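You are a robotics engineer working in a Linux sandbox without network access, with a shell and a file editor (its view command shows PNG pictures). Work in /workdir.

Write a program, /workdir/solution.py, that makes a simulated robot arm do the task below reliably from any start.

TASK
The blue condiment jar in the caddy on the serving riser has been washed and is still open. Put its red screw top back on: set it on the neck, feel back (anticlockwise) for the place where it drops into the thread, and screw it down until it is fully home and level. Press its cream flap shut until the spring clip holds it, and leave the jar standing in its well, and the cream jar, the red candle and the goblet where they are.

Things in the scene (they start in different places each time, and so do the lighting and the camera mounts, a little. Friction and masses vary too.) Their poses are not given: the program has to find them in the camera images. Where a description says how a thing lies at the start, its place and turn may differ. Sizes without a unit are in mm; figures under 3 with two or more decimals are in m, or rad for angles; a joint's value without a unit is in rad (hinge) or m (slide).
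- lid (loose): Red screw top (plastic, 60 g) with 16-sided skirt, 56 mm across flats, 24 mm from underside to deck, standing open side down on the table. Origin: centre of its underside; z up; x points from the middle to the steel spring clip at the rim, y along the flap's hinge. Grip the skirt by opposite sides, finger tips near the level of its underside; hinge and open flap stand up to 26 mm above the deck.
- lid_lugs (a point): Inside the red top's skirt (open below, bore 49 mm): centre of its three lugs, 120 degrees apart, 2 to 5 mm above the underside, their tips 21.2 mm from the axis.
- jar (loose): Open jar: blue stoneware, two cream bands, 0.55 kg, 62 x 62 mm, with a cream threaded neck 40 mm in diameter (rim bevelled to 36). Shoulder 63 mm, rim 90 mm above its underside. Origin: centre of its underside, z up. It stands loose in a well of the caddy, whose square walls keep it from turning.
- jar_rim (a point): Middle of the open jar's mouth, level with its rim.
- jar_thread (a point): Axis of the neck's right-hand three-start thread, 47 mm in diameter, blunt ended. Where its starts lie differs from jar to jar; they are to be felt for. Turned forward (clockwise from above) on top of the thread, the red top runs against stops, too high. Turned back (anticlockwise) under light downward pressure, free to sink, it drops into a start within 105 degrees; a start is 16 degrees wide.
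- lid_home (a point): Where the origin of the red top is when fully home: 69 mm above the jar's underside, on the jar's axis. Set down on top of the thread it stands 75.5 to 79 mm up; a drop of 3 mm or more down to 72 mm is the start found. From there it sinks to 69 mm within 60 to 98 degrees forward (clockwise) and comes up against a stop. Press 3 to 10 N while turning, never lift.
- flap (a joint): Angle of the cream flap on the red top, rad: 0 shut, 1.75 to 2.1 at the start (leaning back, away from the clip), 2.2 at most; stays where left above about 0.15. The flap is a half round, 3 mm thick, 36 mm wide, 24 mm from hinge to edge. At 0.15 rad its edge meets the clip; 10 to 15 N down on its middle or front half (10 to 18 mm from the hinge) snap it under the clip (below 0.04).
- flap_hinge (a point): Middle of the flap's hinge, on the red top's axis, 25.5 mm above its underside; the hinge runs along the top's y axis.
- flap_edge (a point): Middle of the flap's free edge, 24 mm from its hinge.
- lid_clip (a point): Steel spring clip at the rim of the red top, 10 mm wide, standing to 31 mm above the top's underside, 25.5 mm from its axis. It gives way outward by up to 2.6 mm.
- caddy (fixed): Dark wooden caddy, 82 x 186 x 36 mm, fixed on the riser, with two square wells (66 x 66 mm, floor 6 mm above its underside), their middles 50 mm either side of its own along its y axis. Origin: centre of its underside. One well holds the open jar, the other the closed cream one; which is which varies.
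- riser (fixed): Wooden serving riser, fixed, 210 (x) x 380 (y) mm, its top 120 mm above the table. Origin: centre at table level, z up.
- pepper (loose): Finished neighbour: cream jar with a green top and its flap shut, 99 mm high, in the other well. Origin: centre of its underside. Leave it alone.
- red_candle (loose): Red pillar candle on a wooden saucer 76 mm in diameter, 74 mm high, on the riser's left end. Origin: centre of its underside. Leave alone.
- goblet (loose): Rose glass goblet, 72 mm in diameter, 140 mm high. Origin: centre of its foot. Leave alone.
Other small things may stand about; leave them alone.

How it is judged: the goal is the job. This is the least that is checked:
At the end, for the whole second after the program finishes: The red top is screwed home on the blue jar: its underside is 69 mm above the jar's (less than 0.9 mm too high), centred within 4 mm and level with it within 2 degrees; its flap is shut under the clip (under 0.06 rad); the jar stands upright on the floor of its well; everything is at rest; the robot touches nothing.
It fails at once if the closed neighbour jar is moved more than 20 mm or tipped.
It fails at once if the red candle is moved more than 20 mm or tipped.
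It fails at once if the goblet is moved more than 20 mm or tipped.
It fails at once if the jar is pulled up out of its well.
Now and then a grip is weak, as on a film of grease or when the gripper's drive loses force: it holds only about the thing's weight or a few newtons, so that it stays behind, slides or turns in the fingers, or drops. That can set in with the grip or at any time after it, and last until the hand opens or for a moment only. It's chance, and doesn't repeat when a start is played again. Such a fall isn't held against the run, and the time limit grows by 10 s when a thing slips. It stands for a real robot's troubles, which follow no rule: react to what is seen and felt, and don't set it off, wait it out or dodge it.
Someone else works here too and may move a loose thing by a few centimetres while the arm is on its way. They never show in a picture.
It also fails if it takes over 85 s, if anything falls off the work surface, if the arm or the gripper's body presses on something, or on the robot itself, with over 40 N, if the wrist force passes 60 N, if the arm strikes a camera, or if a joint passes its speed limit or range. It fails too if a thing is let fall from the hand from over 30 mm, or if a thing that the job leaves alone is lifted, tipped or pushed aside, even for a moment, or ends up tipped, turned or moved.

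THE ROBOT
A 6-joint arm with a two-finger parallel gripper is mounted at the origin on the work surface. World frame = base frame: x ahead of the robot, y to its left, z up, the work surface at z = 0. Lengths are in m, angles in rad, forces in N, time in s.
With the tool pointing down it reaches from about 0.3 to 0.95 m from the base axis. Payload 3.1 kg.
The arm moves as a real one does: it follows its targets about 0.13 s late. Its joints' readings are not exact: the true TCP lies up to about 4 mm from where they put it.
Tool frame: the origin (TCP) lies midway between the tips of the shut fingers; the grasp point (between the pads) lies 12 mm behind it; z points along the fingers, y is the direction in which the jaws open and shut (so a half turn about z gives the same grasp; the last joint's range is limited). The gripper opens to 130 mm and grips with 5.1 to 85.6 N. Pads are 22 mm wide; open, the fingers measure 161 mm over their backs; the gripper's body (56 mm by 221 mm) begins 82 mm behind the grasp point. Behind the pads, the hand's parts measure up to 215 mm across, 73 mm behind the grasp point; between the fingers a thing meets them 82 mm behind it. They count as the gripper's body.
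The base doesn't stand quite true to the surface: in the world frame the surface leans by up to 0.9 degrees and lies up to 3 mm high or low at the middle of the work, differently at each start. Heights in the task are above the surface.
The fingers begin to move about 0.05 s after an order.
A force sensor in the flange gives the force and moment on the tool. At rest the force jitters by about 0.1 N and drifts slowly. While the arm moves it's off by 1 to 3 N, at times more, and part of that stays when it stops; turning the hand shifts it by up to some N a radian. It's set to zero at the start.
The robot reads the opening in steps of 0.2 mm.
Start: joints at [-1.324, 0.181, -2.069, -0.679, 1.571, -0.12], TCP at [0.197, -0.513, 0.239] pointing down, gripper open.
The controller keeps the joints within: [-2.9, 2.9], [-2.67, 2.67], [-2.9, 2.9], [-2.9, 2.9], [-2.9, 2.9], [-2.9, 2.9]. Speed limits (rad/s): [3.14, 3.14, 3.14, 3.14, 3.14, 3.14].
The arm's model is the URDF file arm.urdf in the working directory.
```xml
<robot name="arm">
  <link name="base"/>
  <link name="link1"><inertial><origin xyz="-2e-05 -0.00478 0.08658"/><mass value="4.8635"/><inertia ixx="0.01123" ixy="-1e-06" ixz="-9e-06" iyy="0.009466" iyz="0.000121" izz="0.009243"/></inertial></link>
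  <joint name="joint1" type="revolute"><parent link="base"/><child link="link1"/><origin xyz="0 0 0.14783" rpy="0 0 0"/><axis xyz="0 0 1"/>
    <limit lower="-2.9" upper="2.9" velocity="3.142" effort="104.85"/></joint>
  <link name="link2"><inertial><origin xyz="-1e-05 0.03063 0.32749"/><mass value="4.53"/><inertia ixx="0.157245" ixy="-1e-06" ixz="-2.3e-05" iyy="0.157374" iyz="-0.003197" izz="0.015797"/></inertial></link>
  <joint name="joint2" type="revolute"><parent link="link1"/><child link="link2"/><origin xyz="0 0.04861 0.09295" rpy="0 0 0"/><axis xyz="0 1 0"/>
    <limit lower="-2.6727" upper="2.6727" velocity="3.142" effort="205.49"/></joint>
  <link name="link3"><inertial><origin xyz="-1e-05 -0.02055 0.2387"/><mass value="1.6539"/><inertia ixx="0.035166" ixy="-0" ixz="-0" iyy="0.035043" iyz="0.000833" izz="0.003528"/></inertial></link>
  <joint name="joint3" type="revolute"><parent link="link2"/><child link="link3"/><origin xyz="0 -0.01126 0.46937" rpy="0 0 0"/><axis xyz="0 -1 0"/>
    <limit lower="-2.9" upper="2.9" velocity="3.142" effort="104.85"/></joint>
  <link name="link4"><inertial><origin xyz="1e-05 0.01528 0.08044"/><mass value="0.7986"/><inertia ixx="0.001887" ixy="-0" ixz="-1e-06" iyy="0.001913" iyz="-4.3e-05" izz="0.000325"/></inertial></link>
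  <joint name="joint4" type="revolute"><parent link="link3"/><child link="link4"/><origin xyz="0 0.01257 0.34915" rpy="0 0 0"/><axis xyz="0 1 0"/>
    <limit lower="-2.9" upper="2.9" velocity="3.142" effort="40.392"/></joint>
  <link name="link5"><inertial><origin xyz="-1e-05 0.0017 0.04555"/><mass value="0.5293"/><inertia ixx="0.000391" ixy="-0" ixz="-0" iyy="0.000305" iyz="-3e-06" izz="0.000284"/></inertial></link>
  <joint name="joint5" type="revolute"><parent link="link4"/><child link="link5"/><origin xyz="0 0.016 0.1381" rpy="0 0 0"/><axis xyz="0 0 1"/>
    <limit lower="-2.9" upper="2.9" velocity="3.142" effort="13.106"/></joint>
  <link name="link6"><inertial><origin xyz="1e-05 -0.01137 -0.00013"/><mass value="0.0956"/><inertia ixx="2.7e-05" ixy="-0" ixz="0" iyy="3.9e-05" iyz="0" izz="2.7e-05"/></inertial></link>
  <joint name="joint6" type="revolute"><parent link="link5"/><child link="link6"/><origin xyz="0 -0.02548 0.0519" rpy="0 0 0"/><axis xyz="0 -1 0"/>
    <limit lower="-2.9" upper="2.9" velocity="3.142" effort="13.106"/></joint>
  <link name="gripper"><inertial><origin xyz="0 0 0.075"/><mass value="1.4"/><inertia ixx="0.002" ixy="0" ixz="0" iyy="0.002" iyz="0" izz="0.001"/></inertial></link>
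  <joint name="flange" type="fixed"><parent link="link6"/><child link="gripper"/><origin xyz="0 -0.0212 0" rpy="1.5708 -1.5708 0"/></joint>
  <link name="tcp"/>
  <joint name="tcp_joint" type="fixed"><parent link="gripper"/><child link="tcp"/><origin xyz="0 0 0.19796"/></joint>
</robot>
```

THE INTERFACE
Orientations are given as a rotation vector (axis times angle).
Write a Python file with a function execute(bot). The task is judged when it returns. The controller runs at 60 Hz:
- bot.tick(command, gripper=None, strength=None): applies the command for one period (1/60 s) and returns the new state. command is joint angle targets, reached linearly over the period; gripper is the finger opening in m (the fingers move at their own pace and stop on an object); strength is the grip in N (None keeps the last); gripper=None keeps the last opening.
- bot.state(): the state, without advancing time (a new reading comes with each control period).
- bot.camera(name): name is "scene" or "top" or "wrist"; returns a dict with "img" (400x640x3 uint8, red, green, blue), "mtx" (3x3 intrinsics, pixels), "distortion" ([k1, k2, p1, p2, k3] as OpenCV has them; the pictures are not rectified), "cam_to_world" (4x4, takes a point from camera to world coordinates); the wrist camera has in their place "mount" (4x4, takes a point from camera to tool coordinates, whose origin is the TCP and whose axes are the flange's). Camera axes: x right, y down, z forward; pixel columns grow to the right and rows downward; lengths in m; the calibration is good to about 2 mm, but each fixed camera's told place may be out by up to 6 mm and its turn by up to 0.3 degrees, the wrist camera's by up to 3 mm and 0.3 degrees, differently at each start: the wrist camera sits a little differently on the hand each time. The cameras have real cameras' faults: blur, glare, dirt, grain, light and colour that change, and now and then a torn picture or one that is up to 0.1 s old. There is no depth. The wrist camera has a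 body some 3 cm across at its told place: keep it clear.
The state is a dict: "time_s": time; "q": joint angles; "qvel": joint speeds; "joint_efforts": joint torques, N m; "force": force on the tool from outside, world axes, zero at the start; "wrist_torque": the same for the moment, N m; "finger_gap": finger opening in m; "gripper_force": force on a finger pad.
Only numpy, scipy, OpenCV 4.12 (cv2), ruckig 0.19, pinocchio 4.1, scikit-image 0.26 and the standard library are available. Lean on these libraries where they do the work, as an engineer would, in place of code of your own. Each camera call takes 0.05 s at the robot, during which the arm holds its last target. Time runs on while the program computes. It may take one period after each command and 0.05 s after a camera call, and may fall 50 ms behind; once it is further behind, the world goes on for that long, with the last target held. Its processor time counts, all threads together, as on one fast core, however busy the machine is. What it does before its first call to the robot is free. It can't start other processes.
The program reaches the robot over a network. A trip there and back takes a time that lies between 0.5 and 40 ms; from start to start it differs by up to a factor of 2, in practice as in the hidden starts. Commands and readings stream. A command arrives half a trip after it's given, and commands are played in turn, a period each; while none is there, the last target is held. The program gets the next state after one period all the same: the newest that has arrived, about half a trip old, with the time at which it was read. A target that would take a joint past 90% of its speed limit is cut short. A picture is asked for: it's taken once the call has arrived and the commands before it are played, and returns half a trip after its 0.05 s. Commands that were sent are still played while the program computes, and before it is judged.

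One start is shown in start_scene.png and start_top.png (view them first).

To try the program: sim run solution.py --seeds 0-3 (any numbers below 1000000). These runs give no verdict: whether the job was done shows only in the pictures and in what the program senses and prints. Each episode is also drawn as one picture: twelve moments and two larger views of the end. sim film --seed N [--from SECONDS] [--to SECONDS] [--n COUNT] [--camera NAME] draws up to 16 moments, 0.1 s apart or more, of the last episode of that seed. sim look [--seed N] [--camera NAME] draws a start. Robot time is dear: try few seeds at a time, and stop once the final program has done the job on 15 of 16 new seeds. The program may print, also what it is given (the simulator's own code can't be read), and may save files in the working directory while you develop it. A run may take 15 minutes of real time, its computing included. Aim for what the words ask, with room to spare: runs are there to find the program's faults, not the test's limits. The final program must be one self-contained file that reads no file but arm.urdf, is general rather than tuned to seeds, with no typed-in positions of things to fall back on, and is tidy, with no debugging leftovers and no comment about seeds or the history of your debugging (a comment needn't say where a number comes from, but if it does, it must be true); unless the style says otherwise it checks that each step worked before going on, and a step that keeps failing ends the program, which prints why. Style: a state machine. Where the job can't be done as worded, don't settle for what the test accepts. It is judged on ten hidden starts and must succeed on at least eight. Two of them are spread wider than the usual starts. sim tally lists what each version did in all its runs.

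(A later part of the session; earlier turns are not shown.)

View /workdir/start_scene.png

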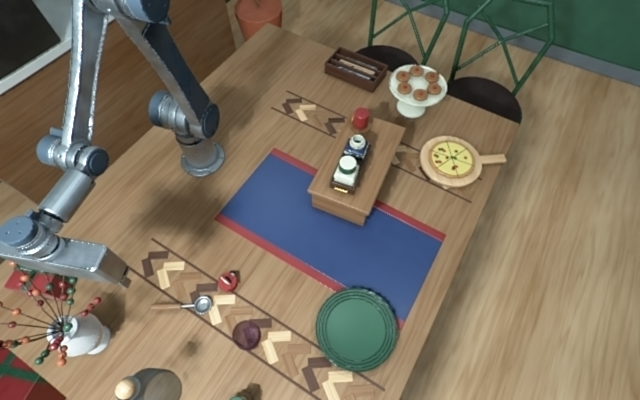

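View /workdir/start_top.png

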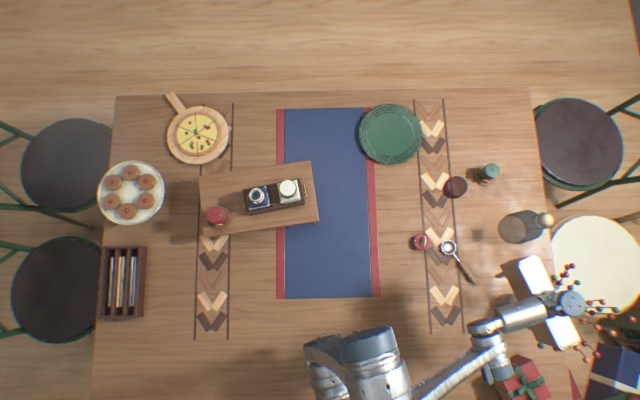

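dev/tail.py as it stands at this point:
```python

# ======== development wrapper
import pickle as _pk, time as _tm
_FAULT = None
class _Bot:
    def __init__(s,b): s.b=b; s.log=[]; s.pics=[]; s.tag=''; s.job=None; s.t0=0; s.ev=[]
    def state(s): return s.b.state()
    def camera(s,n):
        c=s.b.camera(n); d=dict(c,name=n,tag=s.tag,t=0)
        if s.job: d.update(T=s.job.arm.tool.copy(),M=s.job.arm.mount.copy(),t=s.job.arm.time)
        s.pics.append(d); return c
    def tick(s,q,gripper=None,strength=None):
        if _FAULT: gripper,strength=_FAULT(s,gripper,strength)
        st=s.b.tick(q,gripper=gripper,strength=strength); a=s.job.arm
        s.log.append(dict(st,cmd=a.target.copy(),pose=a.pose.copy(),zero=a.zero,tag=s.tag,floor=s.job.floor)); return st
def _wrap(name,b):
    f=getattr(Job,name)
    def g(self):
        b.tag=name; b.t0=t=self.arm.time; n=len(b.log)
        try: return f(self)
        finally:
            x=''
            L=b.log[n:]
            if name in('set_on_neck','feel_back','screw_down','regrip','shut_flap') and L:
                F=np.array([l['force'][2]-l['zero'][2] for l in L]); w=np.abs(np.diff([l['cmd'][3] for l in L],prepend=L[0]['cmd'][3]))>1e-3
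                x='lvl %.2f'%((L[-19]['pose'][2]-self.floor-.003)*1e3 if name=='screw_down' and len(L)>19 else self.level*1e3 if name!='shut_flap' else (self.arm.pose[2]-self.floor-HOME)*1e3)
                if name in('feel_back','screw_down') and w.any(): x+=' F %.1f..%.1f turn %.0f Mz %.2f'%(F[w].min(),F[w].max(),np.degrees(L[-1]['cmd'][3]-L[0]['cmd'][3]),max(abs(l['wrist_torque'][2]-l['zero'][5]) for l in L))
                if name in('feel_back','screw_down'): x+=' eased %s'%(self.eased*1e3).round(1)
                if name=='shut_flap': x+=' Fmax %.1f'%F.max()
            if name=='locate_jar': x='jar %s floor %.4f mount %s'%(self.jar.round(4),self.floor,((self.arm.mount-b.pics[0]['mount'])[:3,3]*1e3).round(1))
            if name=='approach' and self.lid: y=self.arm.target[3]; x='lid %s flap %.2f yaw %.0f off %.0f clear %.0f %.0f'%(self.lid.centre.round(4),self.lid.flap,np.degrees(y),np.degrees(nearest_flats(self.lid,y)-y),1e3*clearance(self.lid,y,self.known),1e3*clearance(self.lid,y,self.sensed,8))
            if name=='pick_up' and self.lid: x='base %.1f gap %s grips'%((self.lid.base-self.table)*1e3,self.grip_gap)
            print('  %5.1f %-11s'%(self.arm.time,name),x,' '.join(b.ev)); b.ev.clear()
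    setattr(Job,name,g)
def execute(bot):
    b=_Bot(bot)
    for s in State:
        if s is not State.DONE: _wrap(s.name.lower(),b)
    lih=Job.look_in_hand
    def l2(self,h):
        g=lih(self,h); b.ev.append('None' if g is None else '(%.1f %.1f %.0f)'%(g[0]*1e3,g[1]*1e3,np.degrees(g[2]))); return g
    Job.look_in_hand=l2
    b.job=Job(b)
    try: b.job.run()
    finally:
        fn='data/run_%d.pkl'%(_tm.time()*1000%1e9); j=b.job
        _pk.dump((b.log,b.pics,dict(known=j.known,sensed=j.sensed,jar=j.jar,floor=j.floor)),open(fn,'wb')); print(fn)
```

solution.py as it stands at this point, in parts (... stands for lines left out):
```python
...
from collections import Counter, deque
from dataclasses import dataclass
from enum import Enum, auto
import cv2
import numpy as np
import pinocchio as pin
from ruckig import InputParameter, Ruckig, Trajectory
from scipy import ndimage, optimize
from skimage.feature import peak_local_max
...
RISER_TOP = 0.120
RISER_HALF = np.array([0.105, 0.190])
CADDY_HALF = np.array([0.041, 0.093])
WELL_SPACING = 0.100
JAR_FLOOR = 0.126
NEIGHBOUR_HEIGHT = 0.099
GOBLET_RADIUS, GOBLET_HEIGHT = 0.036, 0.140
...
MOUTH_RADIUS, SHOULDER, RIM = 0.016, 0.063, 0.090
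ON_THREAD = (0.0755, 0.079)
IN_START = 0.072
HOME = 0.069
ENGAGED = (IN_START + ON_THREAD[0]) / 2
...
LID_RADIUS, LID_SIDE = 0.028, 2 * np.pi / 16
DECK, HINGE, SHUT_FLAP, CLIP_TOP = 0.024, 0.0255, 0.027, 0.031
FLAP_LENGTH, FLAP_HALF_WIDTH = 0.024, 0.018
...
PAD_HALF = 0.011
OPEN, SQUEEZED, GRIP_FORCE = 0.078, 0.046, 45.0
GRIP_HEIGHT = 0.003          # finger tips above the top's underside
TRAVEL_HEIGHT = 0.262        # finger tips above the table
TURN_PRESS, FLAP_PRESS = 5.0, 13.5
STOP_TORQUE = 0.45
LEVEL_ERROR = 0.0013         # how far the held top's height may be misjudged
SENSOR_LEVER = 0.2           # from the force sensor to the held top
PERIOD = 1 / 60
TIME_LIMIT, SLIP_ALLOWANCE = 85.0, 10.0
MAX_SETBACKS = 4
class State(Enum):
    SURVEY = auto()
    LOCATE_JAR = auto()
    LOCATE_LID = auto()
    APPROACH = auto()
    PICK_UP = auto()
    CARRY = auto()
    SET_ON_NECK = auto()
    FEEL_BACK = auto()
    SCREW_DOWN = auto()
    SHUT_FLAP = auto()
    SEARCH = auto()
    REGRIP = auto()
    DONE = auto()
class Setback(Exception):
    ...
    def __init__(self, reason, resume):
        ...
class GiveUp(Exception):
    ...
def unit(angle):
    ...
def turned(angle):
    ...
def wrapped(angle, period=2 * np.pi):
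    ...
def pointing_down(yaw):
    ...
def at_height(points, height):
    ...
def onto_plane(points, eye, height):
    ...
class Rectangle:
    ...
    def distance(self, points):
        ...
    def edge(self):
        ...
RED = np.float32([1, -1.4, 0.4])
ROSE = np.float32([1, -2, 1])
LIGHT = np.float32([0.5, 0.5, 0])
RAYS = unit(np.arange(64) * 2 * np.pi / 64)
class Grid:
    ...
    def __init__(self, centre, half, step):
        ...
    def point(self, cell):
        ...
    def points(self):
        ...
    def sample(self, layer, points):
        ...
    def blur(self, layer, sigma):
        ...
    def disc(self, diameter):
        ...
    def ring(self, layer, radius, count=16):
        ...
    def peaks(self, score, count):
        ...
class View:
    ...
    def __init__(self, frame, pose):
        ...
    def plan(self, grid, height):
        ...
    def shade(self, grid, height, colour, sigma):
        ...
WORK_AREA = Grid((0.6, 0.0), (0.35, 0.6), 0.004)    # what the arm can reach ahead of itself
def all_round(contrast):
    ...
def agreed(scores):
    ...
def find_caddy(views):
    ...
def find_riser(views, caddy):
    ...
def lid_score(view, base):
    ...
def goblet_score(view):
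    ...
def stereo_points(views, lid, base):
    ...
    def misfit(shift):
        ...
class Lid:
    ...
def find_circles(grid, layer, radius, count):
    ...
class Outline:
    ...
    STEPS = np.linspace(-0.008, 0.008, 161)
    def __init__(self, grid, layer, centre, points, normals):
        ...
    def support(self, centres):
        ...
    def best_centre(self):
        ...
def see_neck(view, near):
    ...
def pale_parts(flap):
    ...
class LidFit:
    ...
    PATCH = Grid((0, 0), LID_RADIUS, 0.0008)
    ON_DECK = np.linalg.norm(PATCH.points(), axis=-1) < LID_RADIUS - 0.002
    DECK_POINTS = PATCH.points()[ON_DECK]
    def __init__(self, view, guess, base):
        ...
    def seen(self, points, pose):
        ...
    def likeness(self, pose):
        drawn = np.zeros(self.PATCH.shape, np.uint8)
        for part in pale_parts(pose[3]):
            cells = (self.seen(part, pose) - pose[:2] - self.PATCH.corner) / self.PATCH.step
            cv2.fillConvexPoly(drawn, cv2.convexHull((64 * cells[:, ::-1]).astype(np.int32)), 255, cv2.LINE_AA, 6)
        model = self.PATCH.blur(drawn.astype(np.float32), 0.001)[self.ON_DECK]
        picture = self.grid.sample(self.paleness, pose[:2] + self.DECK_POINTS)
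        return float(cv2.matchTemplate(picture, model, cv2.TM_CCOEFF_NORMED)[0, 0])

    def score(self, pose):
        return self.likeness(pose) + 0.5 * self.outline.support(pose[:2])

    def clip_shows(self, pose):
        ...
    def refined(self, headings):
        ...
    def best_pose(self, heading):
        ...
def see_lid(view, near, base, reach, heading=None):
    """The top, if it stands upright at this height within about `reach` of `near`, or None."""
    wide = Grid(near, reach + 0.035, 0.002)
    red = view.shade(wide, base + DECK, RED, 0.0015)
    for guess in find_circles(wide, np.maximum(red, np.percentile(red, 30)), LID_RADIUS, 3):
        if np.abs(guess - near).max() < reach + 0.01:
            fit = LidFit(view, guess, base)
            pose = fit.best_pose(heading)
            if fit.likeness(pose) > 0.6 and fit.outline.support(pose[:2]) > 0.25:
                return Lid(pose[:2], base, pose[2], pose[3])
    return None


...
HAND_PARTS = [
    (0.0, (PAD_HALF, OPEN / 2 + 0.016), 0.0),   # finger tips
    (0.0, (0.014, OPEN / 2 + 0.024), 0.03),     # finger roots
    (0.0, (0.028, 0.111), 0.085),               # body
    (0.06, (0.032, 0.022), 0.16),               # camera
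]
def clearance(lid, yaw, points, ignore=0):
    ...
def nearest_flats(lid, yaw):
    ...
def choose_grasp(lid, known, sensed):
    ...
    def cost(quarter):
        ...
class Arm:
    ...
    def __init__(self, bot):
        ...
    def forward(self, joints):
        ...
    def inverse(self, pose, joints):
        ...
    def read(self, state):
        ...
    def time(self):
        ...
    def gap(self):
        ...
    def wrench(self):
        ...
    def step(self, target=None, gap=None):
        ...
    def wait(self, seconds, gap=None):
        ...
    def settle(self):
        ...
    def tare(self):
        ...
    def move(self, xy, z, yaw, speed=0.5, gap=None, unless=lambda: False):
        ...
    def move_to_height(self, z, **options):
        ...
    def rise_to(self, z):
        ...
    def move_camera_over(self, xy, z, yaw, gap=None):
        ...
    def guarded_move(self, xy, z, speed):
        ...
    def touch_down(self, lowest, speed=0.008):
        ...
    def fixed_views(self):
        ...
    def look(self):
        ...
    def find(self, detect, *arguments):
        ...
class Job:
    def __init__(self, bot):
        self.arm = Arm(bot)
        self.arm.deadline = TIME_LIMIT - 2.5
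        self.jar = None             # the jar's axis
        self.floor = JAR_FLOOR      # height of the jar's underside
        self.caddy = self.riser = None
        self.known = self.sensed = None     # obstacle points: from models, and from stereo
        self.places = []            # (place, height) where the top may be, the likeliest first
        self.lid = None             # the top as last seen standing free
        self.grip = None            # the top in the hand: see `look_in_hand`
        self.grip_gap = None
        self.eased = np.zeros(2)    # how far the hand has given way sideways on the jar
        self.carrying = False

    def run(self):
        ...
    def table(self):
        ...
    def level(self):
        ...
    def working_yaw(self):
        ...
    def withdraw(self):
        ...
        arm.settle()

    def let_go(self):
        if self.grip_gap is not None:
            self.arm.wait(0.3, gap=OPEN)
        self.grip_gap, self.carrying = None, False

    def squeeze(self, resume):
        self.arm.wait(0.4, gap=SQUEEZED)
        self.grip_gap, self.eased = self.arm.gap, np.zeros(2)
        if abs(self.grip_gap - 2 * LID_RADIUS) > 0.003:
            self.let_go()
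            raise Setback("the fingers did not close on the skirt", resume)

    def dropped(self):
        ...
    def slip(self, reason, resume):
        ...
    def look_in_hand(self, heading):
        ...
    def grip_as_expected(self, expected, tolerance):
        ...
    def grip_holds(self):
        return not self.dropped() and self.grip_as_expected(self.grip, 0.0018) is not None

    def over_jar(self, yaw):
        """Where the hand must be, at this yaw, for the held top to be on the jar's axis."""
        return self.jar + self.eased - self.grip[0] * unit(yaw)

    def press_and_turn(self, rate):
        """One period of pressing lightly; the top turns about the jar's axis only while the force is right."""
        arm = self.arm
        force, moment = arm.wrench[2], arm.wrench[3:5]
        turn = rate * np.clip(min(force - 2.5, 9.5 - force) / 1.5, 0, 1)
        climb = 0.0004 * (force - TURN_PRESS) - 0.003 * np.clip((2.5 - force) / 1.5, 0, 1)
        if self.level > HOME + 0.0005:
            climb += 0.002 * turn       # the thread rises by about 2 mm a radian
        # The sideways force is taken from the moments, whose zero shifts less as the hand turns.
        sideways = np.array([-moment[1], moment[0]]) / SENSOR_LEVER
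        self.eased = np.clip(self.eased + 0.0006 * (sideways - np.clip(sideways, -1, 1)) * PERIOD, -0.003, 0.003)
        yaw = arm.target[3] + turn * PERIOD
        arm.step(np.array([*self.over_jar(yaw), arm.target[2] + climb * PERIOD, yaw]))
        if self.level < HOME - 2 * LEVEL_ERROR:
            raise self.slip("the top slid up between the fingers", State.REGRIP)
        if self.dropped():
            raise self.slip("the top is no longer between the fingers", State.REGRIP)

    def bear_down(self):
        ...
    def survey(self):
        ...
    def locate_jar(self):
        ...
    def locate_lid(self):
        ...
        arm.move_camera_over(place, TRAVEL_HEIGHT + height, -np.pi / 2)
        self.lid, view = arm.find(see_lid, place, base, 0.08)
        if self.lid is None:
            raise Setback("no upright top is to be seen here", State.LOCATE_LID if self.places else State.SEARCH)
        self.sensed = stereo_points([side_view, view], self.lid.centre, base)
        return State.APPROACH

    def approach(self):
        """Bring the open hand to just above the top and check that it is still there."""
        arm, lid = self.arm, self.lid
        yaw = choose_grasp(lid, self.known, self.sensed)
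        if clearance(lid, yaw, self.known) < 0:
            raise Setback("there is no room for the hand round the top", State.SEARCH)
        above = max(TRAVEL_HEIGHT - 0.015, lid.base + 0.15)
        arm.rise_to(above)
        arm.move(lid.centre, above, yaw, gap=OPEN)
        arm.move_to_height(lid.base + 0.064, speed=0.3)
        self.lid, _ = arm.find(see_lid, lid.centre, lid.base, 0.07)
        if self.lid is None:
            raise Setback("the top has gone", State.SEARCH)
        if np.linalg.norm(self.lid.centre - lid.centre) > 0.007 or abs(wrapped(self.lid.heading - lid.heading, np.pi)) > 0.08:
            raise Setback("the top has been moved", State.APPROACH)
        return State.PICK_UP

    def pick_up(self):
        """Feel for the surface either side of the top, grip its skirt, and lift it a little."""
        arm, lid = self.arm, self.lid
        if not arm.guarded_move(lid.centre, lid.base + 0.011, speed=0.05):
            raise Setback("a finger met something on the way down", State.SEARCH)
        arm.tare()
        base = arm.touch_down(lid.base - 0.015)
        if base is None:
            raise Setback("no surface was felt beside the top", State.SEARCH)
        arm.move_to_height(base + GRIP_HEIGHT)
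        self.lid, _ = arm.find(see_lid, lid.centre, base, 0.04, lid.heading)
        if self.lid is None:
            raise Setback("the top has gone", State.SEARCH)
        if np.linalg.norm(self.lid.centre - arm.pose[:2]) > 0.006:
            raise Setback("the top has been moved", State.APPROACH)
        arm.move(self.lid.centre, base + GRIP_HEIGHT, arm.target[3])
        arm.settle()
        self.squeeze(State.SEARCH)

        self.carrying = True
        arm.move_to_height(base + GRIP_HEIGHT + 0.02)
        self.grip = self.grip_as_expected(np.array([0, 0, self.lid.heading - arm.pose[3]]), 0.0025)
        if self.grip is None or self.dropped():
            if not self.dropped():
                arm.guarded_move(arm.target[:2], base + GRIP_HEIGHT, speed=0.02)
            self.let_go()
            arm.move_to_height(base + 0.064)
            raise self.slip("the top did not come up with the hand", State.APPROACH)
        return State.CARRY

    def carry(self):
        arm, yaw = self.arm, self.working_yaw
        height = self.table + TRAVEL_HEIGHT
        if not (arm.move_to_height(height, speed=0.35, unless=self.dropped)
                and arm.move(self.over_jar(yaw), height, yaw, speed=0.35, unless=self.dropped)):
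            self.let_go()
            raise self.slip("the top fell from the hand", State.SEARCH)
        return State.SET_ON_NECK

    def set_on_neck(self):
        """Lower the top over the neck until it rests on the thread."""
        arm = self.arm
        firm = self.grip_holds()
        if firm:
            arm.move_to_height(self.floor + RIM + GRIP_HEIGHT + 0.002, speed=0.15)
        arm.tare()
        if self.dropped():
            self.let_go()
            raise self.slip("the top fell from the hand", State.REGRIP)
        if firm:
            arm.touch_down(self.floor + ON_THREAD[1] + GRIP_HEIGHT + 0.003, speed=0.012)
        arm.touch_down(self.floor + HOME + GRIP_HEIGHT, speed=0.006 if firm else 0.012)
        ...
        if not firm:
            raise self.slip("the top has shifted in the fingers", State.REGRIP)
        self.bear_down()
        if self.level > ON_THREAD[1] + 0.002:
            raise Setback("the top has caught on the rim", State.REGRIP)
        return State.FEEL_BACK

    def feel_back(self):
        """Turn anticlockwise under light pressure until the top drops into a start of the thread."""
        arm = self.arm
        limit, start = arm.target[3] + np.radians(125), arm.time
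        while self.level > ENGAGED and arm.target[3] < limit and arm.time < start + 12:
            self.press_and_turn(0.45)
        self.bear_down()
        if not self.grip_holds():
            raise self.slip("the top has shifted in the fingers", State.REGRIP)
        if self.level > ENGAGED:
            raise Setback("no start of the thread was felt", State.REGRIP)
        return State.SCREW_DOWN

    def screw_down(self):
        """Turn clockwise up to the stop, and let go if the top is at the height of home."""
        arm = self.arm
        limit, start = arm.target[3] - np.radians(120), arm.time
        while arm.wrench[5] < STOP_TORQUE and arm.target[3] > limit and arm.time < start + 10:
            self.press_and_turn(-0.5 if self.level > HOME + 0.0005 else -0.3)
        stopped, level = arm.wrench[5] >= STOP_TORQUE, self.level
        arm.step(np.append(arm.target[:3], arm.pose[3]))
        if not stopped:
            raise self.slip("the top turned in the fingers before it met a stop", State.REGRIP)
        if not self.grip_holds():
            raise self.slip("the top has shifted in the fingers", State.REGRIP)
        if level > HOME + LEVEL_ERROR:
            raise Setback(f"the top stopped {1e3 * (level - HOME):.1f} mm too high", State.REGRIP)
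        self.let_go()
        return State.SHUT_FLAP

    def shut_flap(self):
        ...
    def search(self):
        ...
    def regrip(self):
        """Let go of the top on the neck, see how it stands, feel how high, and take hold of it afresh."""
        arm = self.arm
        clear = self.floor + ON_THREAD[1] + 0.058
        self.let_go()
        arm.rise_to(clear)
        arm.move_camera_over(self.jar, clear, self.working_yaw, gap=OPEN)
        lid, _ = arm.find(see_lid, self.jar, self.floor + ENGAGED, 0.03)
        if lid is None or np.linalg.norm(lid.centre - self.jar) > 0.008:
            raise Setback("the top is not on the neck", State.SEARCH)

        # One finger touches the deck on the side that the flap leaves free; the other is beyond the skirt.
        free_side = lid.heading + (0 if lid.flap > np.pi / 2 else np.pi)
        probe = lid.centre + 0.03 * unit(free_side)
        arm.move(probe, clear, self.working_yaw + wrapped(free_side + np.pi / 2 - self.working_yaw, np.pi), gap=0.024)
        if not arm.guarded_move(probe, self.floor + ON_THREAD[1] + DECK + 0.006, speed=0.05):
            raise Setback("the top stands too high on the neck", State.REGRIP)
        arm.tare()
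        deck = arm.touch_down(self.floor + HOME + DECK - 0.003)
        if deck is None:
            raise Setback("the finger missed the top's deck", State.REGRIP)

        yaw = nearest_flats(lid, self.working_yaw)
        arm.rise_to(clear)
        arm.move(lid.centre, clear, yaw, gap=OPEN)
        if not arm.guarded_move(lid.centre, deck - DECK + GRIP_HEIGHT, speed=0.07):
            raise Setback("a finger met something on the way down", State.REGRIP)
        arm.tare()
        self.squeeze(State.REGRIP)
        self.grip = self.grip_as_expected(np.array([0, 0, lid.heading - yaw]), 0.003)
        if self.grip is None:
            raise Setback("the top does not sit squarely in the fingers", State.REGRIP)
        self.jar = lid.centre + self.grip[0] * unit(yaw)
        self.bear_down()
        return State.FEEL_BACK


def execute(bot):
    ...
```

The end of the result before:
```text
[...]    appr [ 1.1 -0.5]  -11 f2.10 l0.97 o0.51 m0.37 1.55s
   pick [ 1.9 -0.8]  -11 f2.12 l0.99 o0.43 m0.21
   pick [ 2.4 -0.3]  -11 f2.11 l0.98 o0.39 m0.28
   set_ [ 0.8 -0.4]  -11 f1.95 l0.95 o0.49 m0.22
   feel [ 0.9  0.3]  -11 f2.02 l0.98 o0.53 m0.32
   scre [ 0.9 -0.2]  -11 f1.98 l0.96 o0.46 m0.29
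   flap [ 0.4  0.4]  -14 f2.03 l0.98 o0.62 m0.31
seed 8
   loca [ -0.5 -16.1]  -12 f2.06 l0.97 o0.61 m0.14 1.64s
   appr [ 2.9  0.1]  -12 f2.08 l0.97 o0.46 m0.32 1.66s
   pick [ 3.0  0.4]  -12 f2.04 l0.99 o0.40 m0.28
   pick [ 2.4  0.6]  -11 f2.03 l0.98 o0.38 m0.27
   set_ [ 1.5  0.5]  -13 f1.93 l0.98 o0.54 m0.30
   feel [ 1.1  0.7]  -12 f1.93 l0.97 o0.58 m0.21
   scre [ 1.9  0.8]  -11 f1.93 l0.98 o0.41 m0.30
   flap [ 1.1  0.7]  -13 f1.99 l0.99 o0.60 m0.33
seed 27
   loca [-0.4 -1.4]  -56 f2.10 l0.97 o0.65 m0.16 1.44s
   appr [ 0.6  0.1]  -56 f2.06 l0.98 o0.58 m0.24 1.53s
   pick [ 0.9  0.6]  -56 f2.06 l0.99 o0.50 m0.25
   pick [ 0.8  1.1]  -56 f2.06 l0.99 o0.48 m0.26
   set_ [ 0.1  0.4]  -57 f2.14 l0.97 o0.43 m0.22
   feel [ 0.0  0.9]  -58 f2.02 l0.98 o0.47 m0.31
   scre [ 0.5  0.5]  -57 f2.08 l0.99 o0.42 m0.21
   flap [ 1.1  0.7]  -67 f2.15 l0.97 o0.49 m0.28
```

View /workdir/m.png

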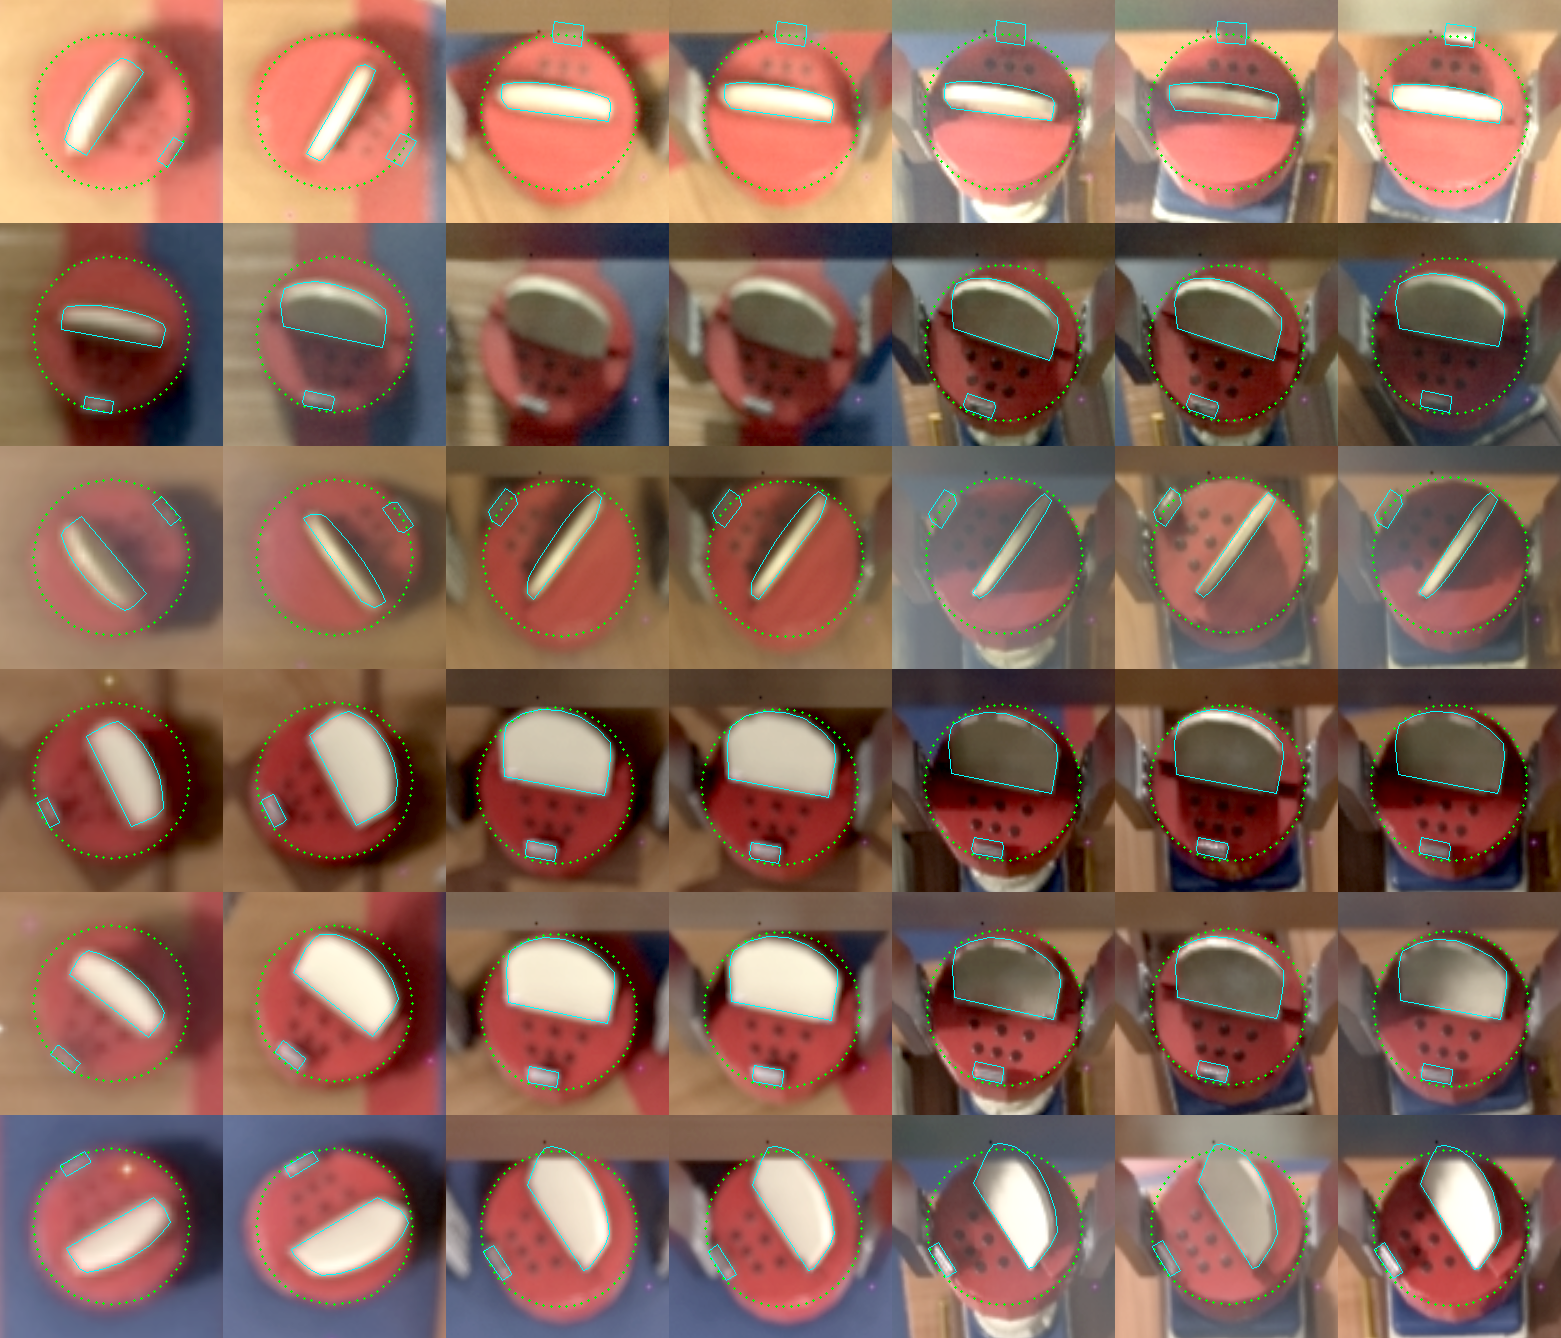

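```bash
cd /workdir; python3 - <<'E'
s=open('solution.py').read()
def rep(a,b):
    global s
    assert s.count(a)==1,(s.count(a),a); s=s.replace(a,b)
rep('''        return float(cv2.matchTemplate(picture, model, cv2.TM_CCOEFF_NORMED)[0, 0])
''','''        model, picture = model - model.mean(), picture - picture.mean()
        return float(model @ picture / (np.linalg.norm(model) * np.linalg.norm(picture) + 1e-9))
''')
rep("self.likeness(pose) + 0.5 * self.outline","self.likeness(pose) + self.outline")
rep("for guess in find_circles(wide, np.maximum(red, np.percentile(red, 30)), LID_RADIUS, 3):","for guess in [*find_circles(wide, np.maximum(red, np.percentile(red, 30)), LID_RADIUS, 3), near]:")
a=s.index("    def approach"); b=s.index("    def feel_back")
s=s[:a]+'''    def approach(self):
        """Bring the open hand to just above the top, turned to where there is most room."""
        arm, lid = self.arm, self.lid
        yaw = choose_grasp(lid, self.known, self.sensed)
        if clearance(lid, yaw, self.known) < -0.003:
            raise Setback("there is no room for the hand round the top", State.SEARCH)
        arm.move(lid.centre, max(TRAVEL_HEIGHT - 0.015, lid.base + 0.15), yaw)
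        arm.move_to_height(lid.base + 0.064, speed=0.3)
        self.confirm_lid_place(0.007)
        return State.PICK_UP

    def pick_up(self):
        """Feel for the surface either side of the top, grip its skirt, and lift it a little."""
        arm, lid = self.arm, self.lid
        if not arm.guarded_move(lid.centre, lid.base + 0.011, speed=0.05):
            raise Setback("a finger met something on the way down", State.SEARCH)
        arm.tare()
        surface = arm.touch_down(lid.base - 0.015)
        if surface is None:
            raise Setback("no surface was felt beside the top", State.SEARCH)
        lid.base = surface
        arm.move_to_height(lid.base + GRIP_HEIGHT)
        self.confirm_lid_place(0.005)
        self.squeeze(lid.heading, State.SEARCH)

        self.carrying = True
        arm.move_to_height(lid.base + GRIP_HEIGHT + 0.025, speed=0.1)
        if self.check_grip(0.005) is None:
            if not self.dropped():
                arm.guarded_move(lid.centre, lid.base + GRIP_HEIGHT, speed=0.025)
            self.let_go()
            self.look_again(lid)
            raise self.slip("the top did not come up with the hand", State.LOCATE_LID)
        return State.CARRY

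    def carry(self):
        arm, height = self.arm, self.table + TRAVEL_HEIGHT
        if not (arm.move_to_height(height, speed=0.35, unless=self.dropped)
                and arm.move(self.jar, height, self.working_yaw, speed=0.35, unless=self.dropped)):
            raise self.slip("the top fell from the hand", State.SEARCH)
        return State.SET_ON_NECK

    def set_on_neck(self):
        """Lower the top over the neck until it rests on the thread."""
        arm, yaw = self.arm, self.working_yaw
        grip = self.check_grip(0.004)
        if grip is not None:
            # The picture and the aim of the grasp are about equally good guides to the offset.
            self.grip, self.offset = grip, grip[0] / 2
            arm.move(self.over_jar(yaw), self.floor + RIM + GRIP_HEIGHT + 0.004, yaw, speed=0.1, unless=self.dropped)
        if self.dropped():
            raise self.slip("the top fell from the hand", State.REGRIP)
        arm.tare()
        if arm.touch_down(self.floor + ON_THREAD[1] + GRIP_HEIGHT + 0.003, speed=0.012) is None:
            arm.touch_down(self.floor + HOME + GRIP_HEIGHT, speed=0.006)
        self.carrying = False
        if grip is None:
            raise self.slip("the top has shifted in the fingers", State.REGRIP)
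        self.bear_down()
        if self.level > ON_THREAD[1] + 2 * LEVEL_ERROR:
            raise Setback("the top has caught on the rim", State.REGRIP)
        return State.FEEL_BACK

'''+s[b:]
a=s.index("    def squeeze"); b=s.index("    def press_and_turn")
s=s[:a]+'''    def look_again(self, lid):
        self.places = [(lid.centre, RISER_TOP if self.riser.distance(lid.centre) < 0 else 0)]

    def confirm_lid_place(self, tolerance):
        """Check that nobody has moved the top since it was located."""
        lid, _ = self.arm.find(see_lid, self.lid.centre, self.lid.base, 0.07)
        if lid is None:
            raise Setback("the top has gone", State.SEARCH)
        if np.linalg.norm(lid.centre - self.lid.centre) > tolerance:
            self.look_again(lid)
            raise Setback("the top has been moved", State.LOCATE_LID)

    def squeeze(self, heading, resume):
        arm = self.arm
        arm.wait(0.4, gap=SQUEEZED)
        self.grip, self.grip_gap = np.array([0, 0, heading - arm.pose[3]]), arm.gap
        self.offset, self.eased = 0.0, np.zeros(2)
        if abs(arm.gap - 2 * LID_RADIUS) > 0.003:
            raise Setback("the fingers did not close on the skirt", resume)

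    def dropped(self):
        return self.arm.gap < self.grip_gap - 0.004

    def slip(self, reason, resume):
        self.arm.deadline += SLIP_ALLOWANCE
        return Setback(reason, resume)

    def look_in_hand(self):
        """The held top's (x, y, heading) in the frame that turns with the hand, or None."""
        view = self.arm.look()
        hand = self.arm.pose
        lid = see_lid(view, hand[:2], hand[2] - GRIP_HEIGHT, 0.01, hand[3] + self.grip[2])
        return None if lid is None else np.append((lid.centre - hand[:2]) @ turned(hand[3]), lid.heading - hand[3])

    def check_grip(self, tolerance):
        """The top in the hand if it still sits as before, or None. Sliding up or down shows as a shift along x."""
        for _ in range(3):
            if self.dropped():
                break
            grip = self.look_in_hand()
            if grip is not None and np.linalg.norm(grip[:2] - self.grip[:2]) < tolerance \\
                    and abs(wrapped(grip[2] - self.grip[2])) < 0.75 * LID_SIDE:
                return grip
        return None

    def over_jar(self, yaw):
        """Where the hand must be, at this yaw, for the held top to be on the jar's axis."""
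        return self.jar + self.eased - self.offset * unit(yaw)

'''+s[b:]
s=s.replace("if not self.grip_holds():","if self.check_grip(0.003) is None:")
rep('''        self.grip = self.grip_as_expected(np.array([0, 0, lid.heading - yaw]), 0.003)
        if self.grip is None:
            raise Setback("the top does not sit squarely in the fingers", State.REGRIP)
        self.jar = lid.centre + self.grip[0] * unit(yaw)
''','''        self.jar, self.grip = lid.centre, self.check_grip(0.004)
        if self.grip is None:
            raise Setback("the top does not sit squarely in the fingers", State.REGRIP)
''')
rep("self.squeeze(State.REGRIP)","self.squeeze(lid.heading, State.REGRIP)")
rep('''        self.grip_gap = None
''','''        self.grip_gap = None
        self.offset = 0.0           # of the held top along the tool's x
''')
rep('''        while self.level > ENGAGED and arm.target[3] < limit and arm.time < start + 12:
''','''        while self.level > ENGAGED and arm.wrench[5] > -STOP_TORQUE and arm.target[3] < limit and arm.time < start + 12:
''')
open('solution.py','w').write(s)
t=open('dev/tail.py').read()
t=t.replace("def l2(self,h):","def l2(self):").replace("lih(self,h)","lih(self)").replace("np.degrees(g[2])","np.degrees(wrapped(g[2]))")
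open('dev/tail.py','w').write(t)
E
python3 dev/inhand.py 0,1,2,3,8,27
```

```text
seed 0
   loca [-0.4  0.3]  169 f1.96 l0.95 o0.64 m0.14 0.06s
   appr [ 1.0  0.6]  172 f1.74 l0.96 o0.57 m0.23 0.06s
   pick [ 0.4  0.6]  172 f1.79 l0.98 o0.57 m0.22
   pick [ 0.6  0.4]  172 f1.79 l0.97 o0.52 m0.18
   set_ [ 0.3 -0.7]  173 f1.77 l0.89 o0.53 m0.11
   feel [ 0.7 -0.2]  176 f1.76 l0.84 o0.52 m0.08
   scre [ 1.2  0.2]  172 f1.78 l0.96 o0.53 m0.20
   flap [ 0.8 -0.6]   82 f1.75 l0.96 o0.54 m0.26
seed 1
   loca [ 2.5  1.0]  -17 f1.90 l0.96 o0.62 m0.54 0.06s
   appr [ 2.6 -0.3]  -19 f1.83 l0.96 o0.58 m0.31 0.05s
   pick [ 2.0 -0.7]  -18 f1.81 l0.97 o0.53 m0.27
   pick [ 2.6 -0.1]  -19 f1.81 l0.97 o0.55 m0.29
   set_ [ 2.9  0.0]  -19 f1.80 l0.98 o0.60 m0.40
   set_ [ 2.9 -0.0]  -19 f1.81 l0.98 o0.60 m0.40
   feel [ 0.5  0.1]  -10 f1.78 l0.97 o0.61 m0.32
   flap [-0.9  0.3]  -31 f1.86 l0.97 o0.64 m0.23
seed 2
   loca [ -4.4 -20.9] -122 f2.01 l0.95 o0.66 m0.16 0.05s
   appr [ 0.8  1.5] -127 f1.62 l0.84 o0.60 m0.08 0.05s
   pick [ 0.2  1.1] -127 f1.73 l0.91 o0.59 m0.20
   pick [ 0.4  1.5] -128 f1.74 l0.91 o0.59 m0.20
   set_ [-0.4  0.2] -124 f1.96 l0.74 o0.50 m0.20
   feel [-0.7  0.9] -125 f1.93 l0.95 o0.59 m0.27
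   scre [-0.4  0.2] -123 f1.95 l0.77 o0.44 m0.21
   flap [-0.1  2.1] -145 f2.01 l0.92 o0.55 m0.26
seed 3
   loca [ 0.9 -0.2]  -11 f2.13 l0.96 o0.63 m0.15 0.05s
   appr [ 0.7 -0.4]  -11 f2.09 l0.96 o0.52 m0.37 0.05s
   pick [ 1.7 -0.8]  -11 f2.08 l0.98 o0.44 m0.22
   pick [ 2.4 -0.5]  -10 f2.11 l0.98 o0.39 m0.28
   set_ [ 0.6 -0.4]  -11 f1.94 l0.94 o0.50 m0.21
   feel [ 0.8  0.4]  -11 f2.00 l0.98 o0.54 m0.32
   scre [ 0.9 -0.2]  -11 f1.97 l0.96 o0.46 m0.28
   flap [ 0.3  0.4]  -14 f2.03 l0.98 o0.62 m0.32
seed 8
   loca [ -0.6 -16.2]  -11 f2.06 l0.97 o0.61 m0.14 0.04s
   appr [ 2.5  0.0]  -12 f2.05 l0.97 o0.47 m0.32 0.05s
   pick [ 2.0  0.3]  -11 f2.00 l0.96 o0.44 m0.23
   pick [ 2.0  0.6]  -10 f1.98 l0.97 o0.39 m0.25
   set_ [ 1.2  0.4]  -13 f1.91 l0.97 o0.55 m0.28
   feel [ 1.1  0.7]  -11 f1.94 l0.97 o0.58 m0.21
   scre [ 1.8  0.6]  -11 f1.93 l0.98 o0.42 m0.28
   flap [ 1.0  0.6]  -14 f1.99 l0.98 o0.61 m0.33
seed 27
   loca [-0.5 -1.2]  -56 f2.09 l0.96 o0.66 m0.16 0.05s
   appr [ 0.5  0.1]  -56 f2.05 l0.98 o0.59 m0.24 0.05s
   pick [ 0.8  0.6]  -57 f2.06 l0.99 o0.50 m0.25
   pick [ 0.8  1.2]  -56 f2.05 l0.99 o0.48 m0.27
   set_ [ 0.0  0.4]  -57 f2.14 l0.97 o0.44 m0.22
   feel [-0.1  0.9]  -58 f2.01 l0.98 o0.47 m0.32
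   scre [ 0.4  0.3]  -58 f2.10 l0.99 o0.43 m0.21
   flap [ 1.1  0.8]  -67 f2.15 l0.97 o0.49 m0.28
```

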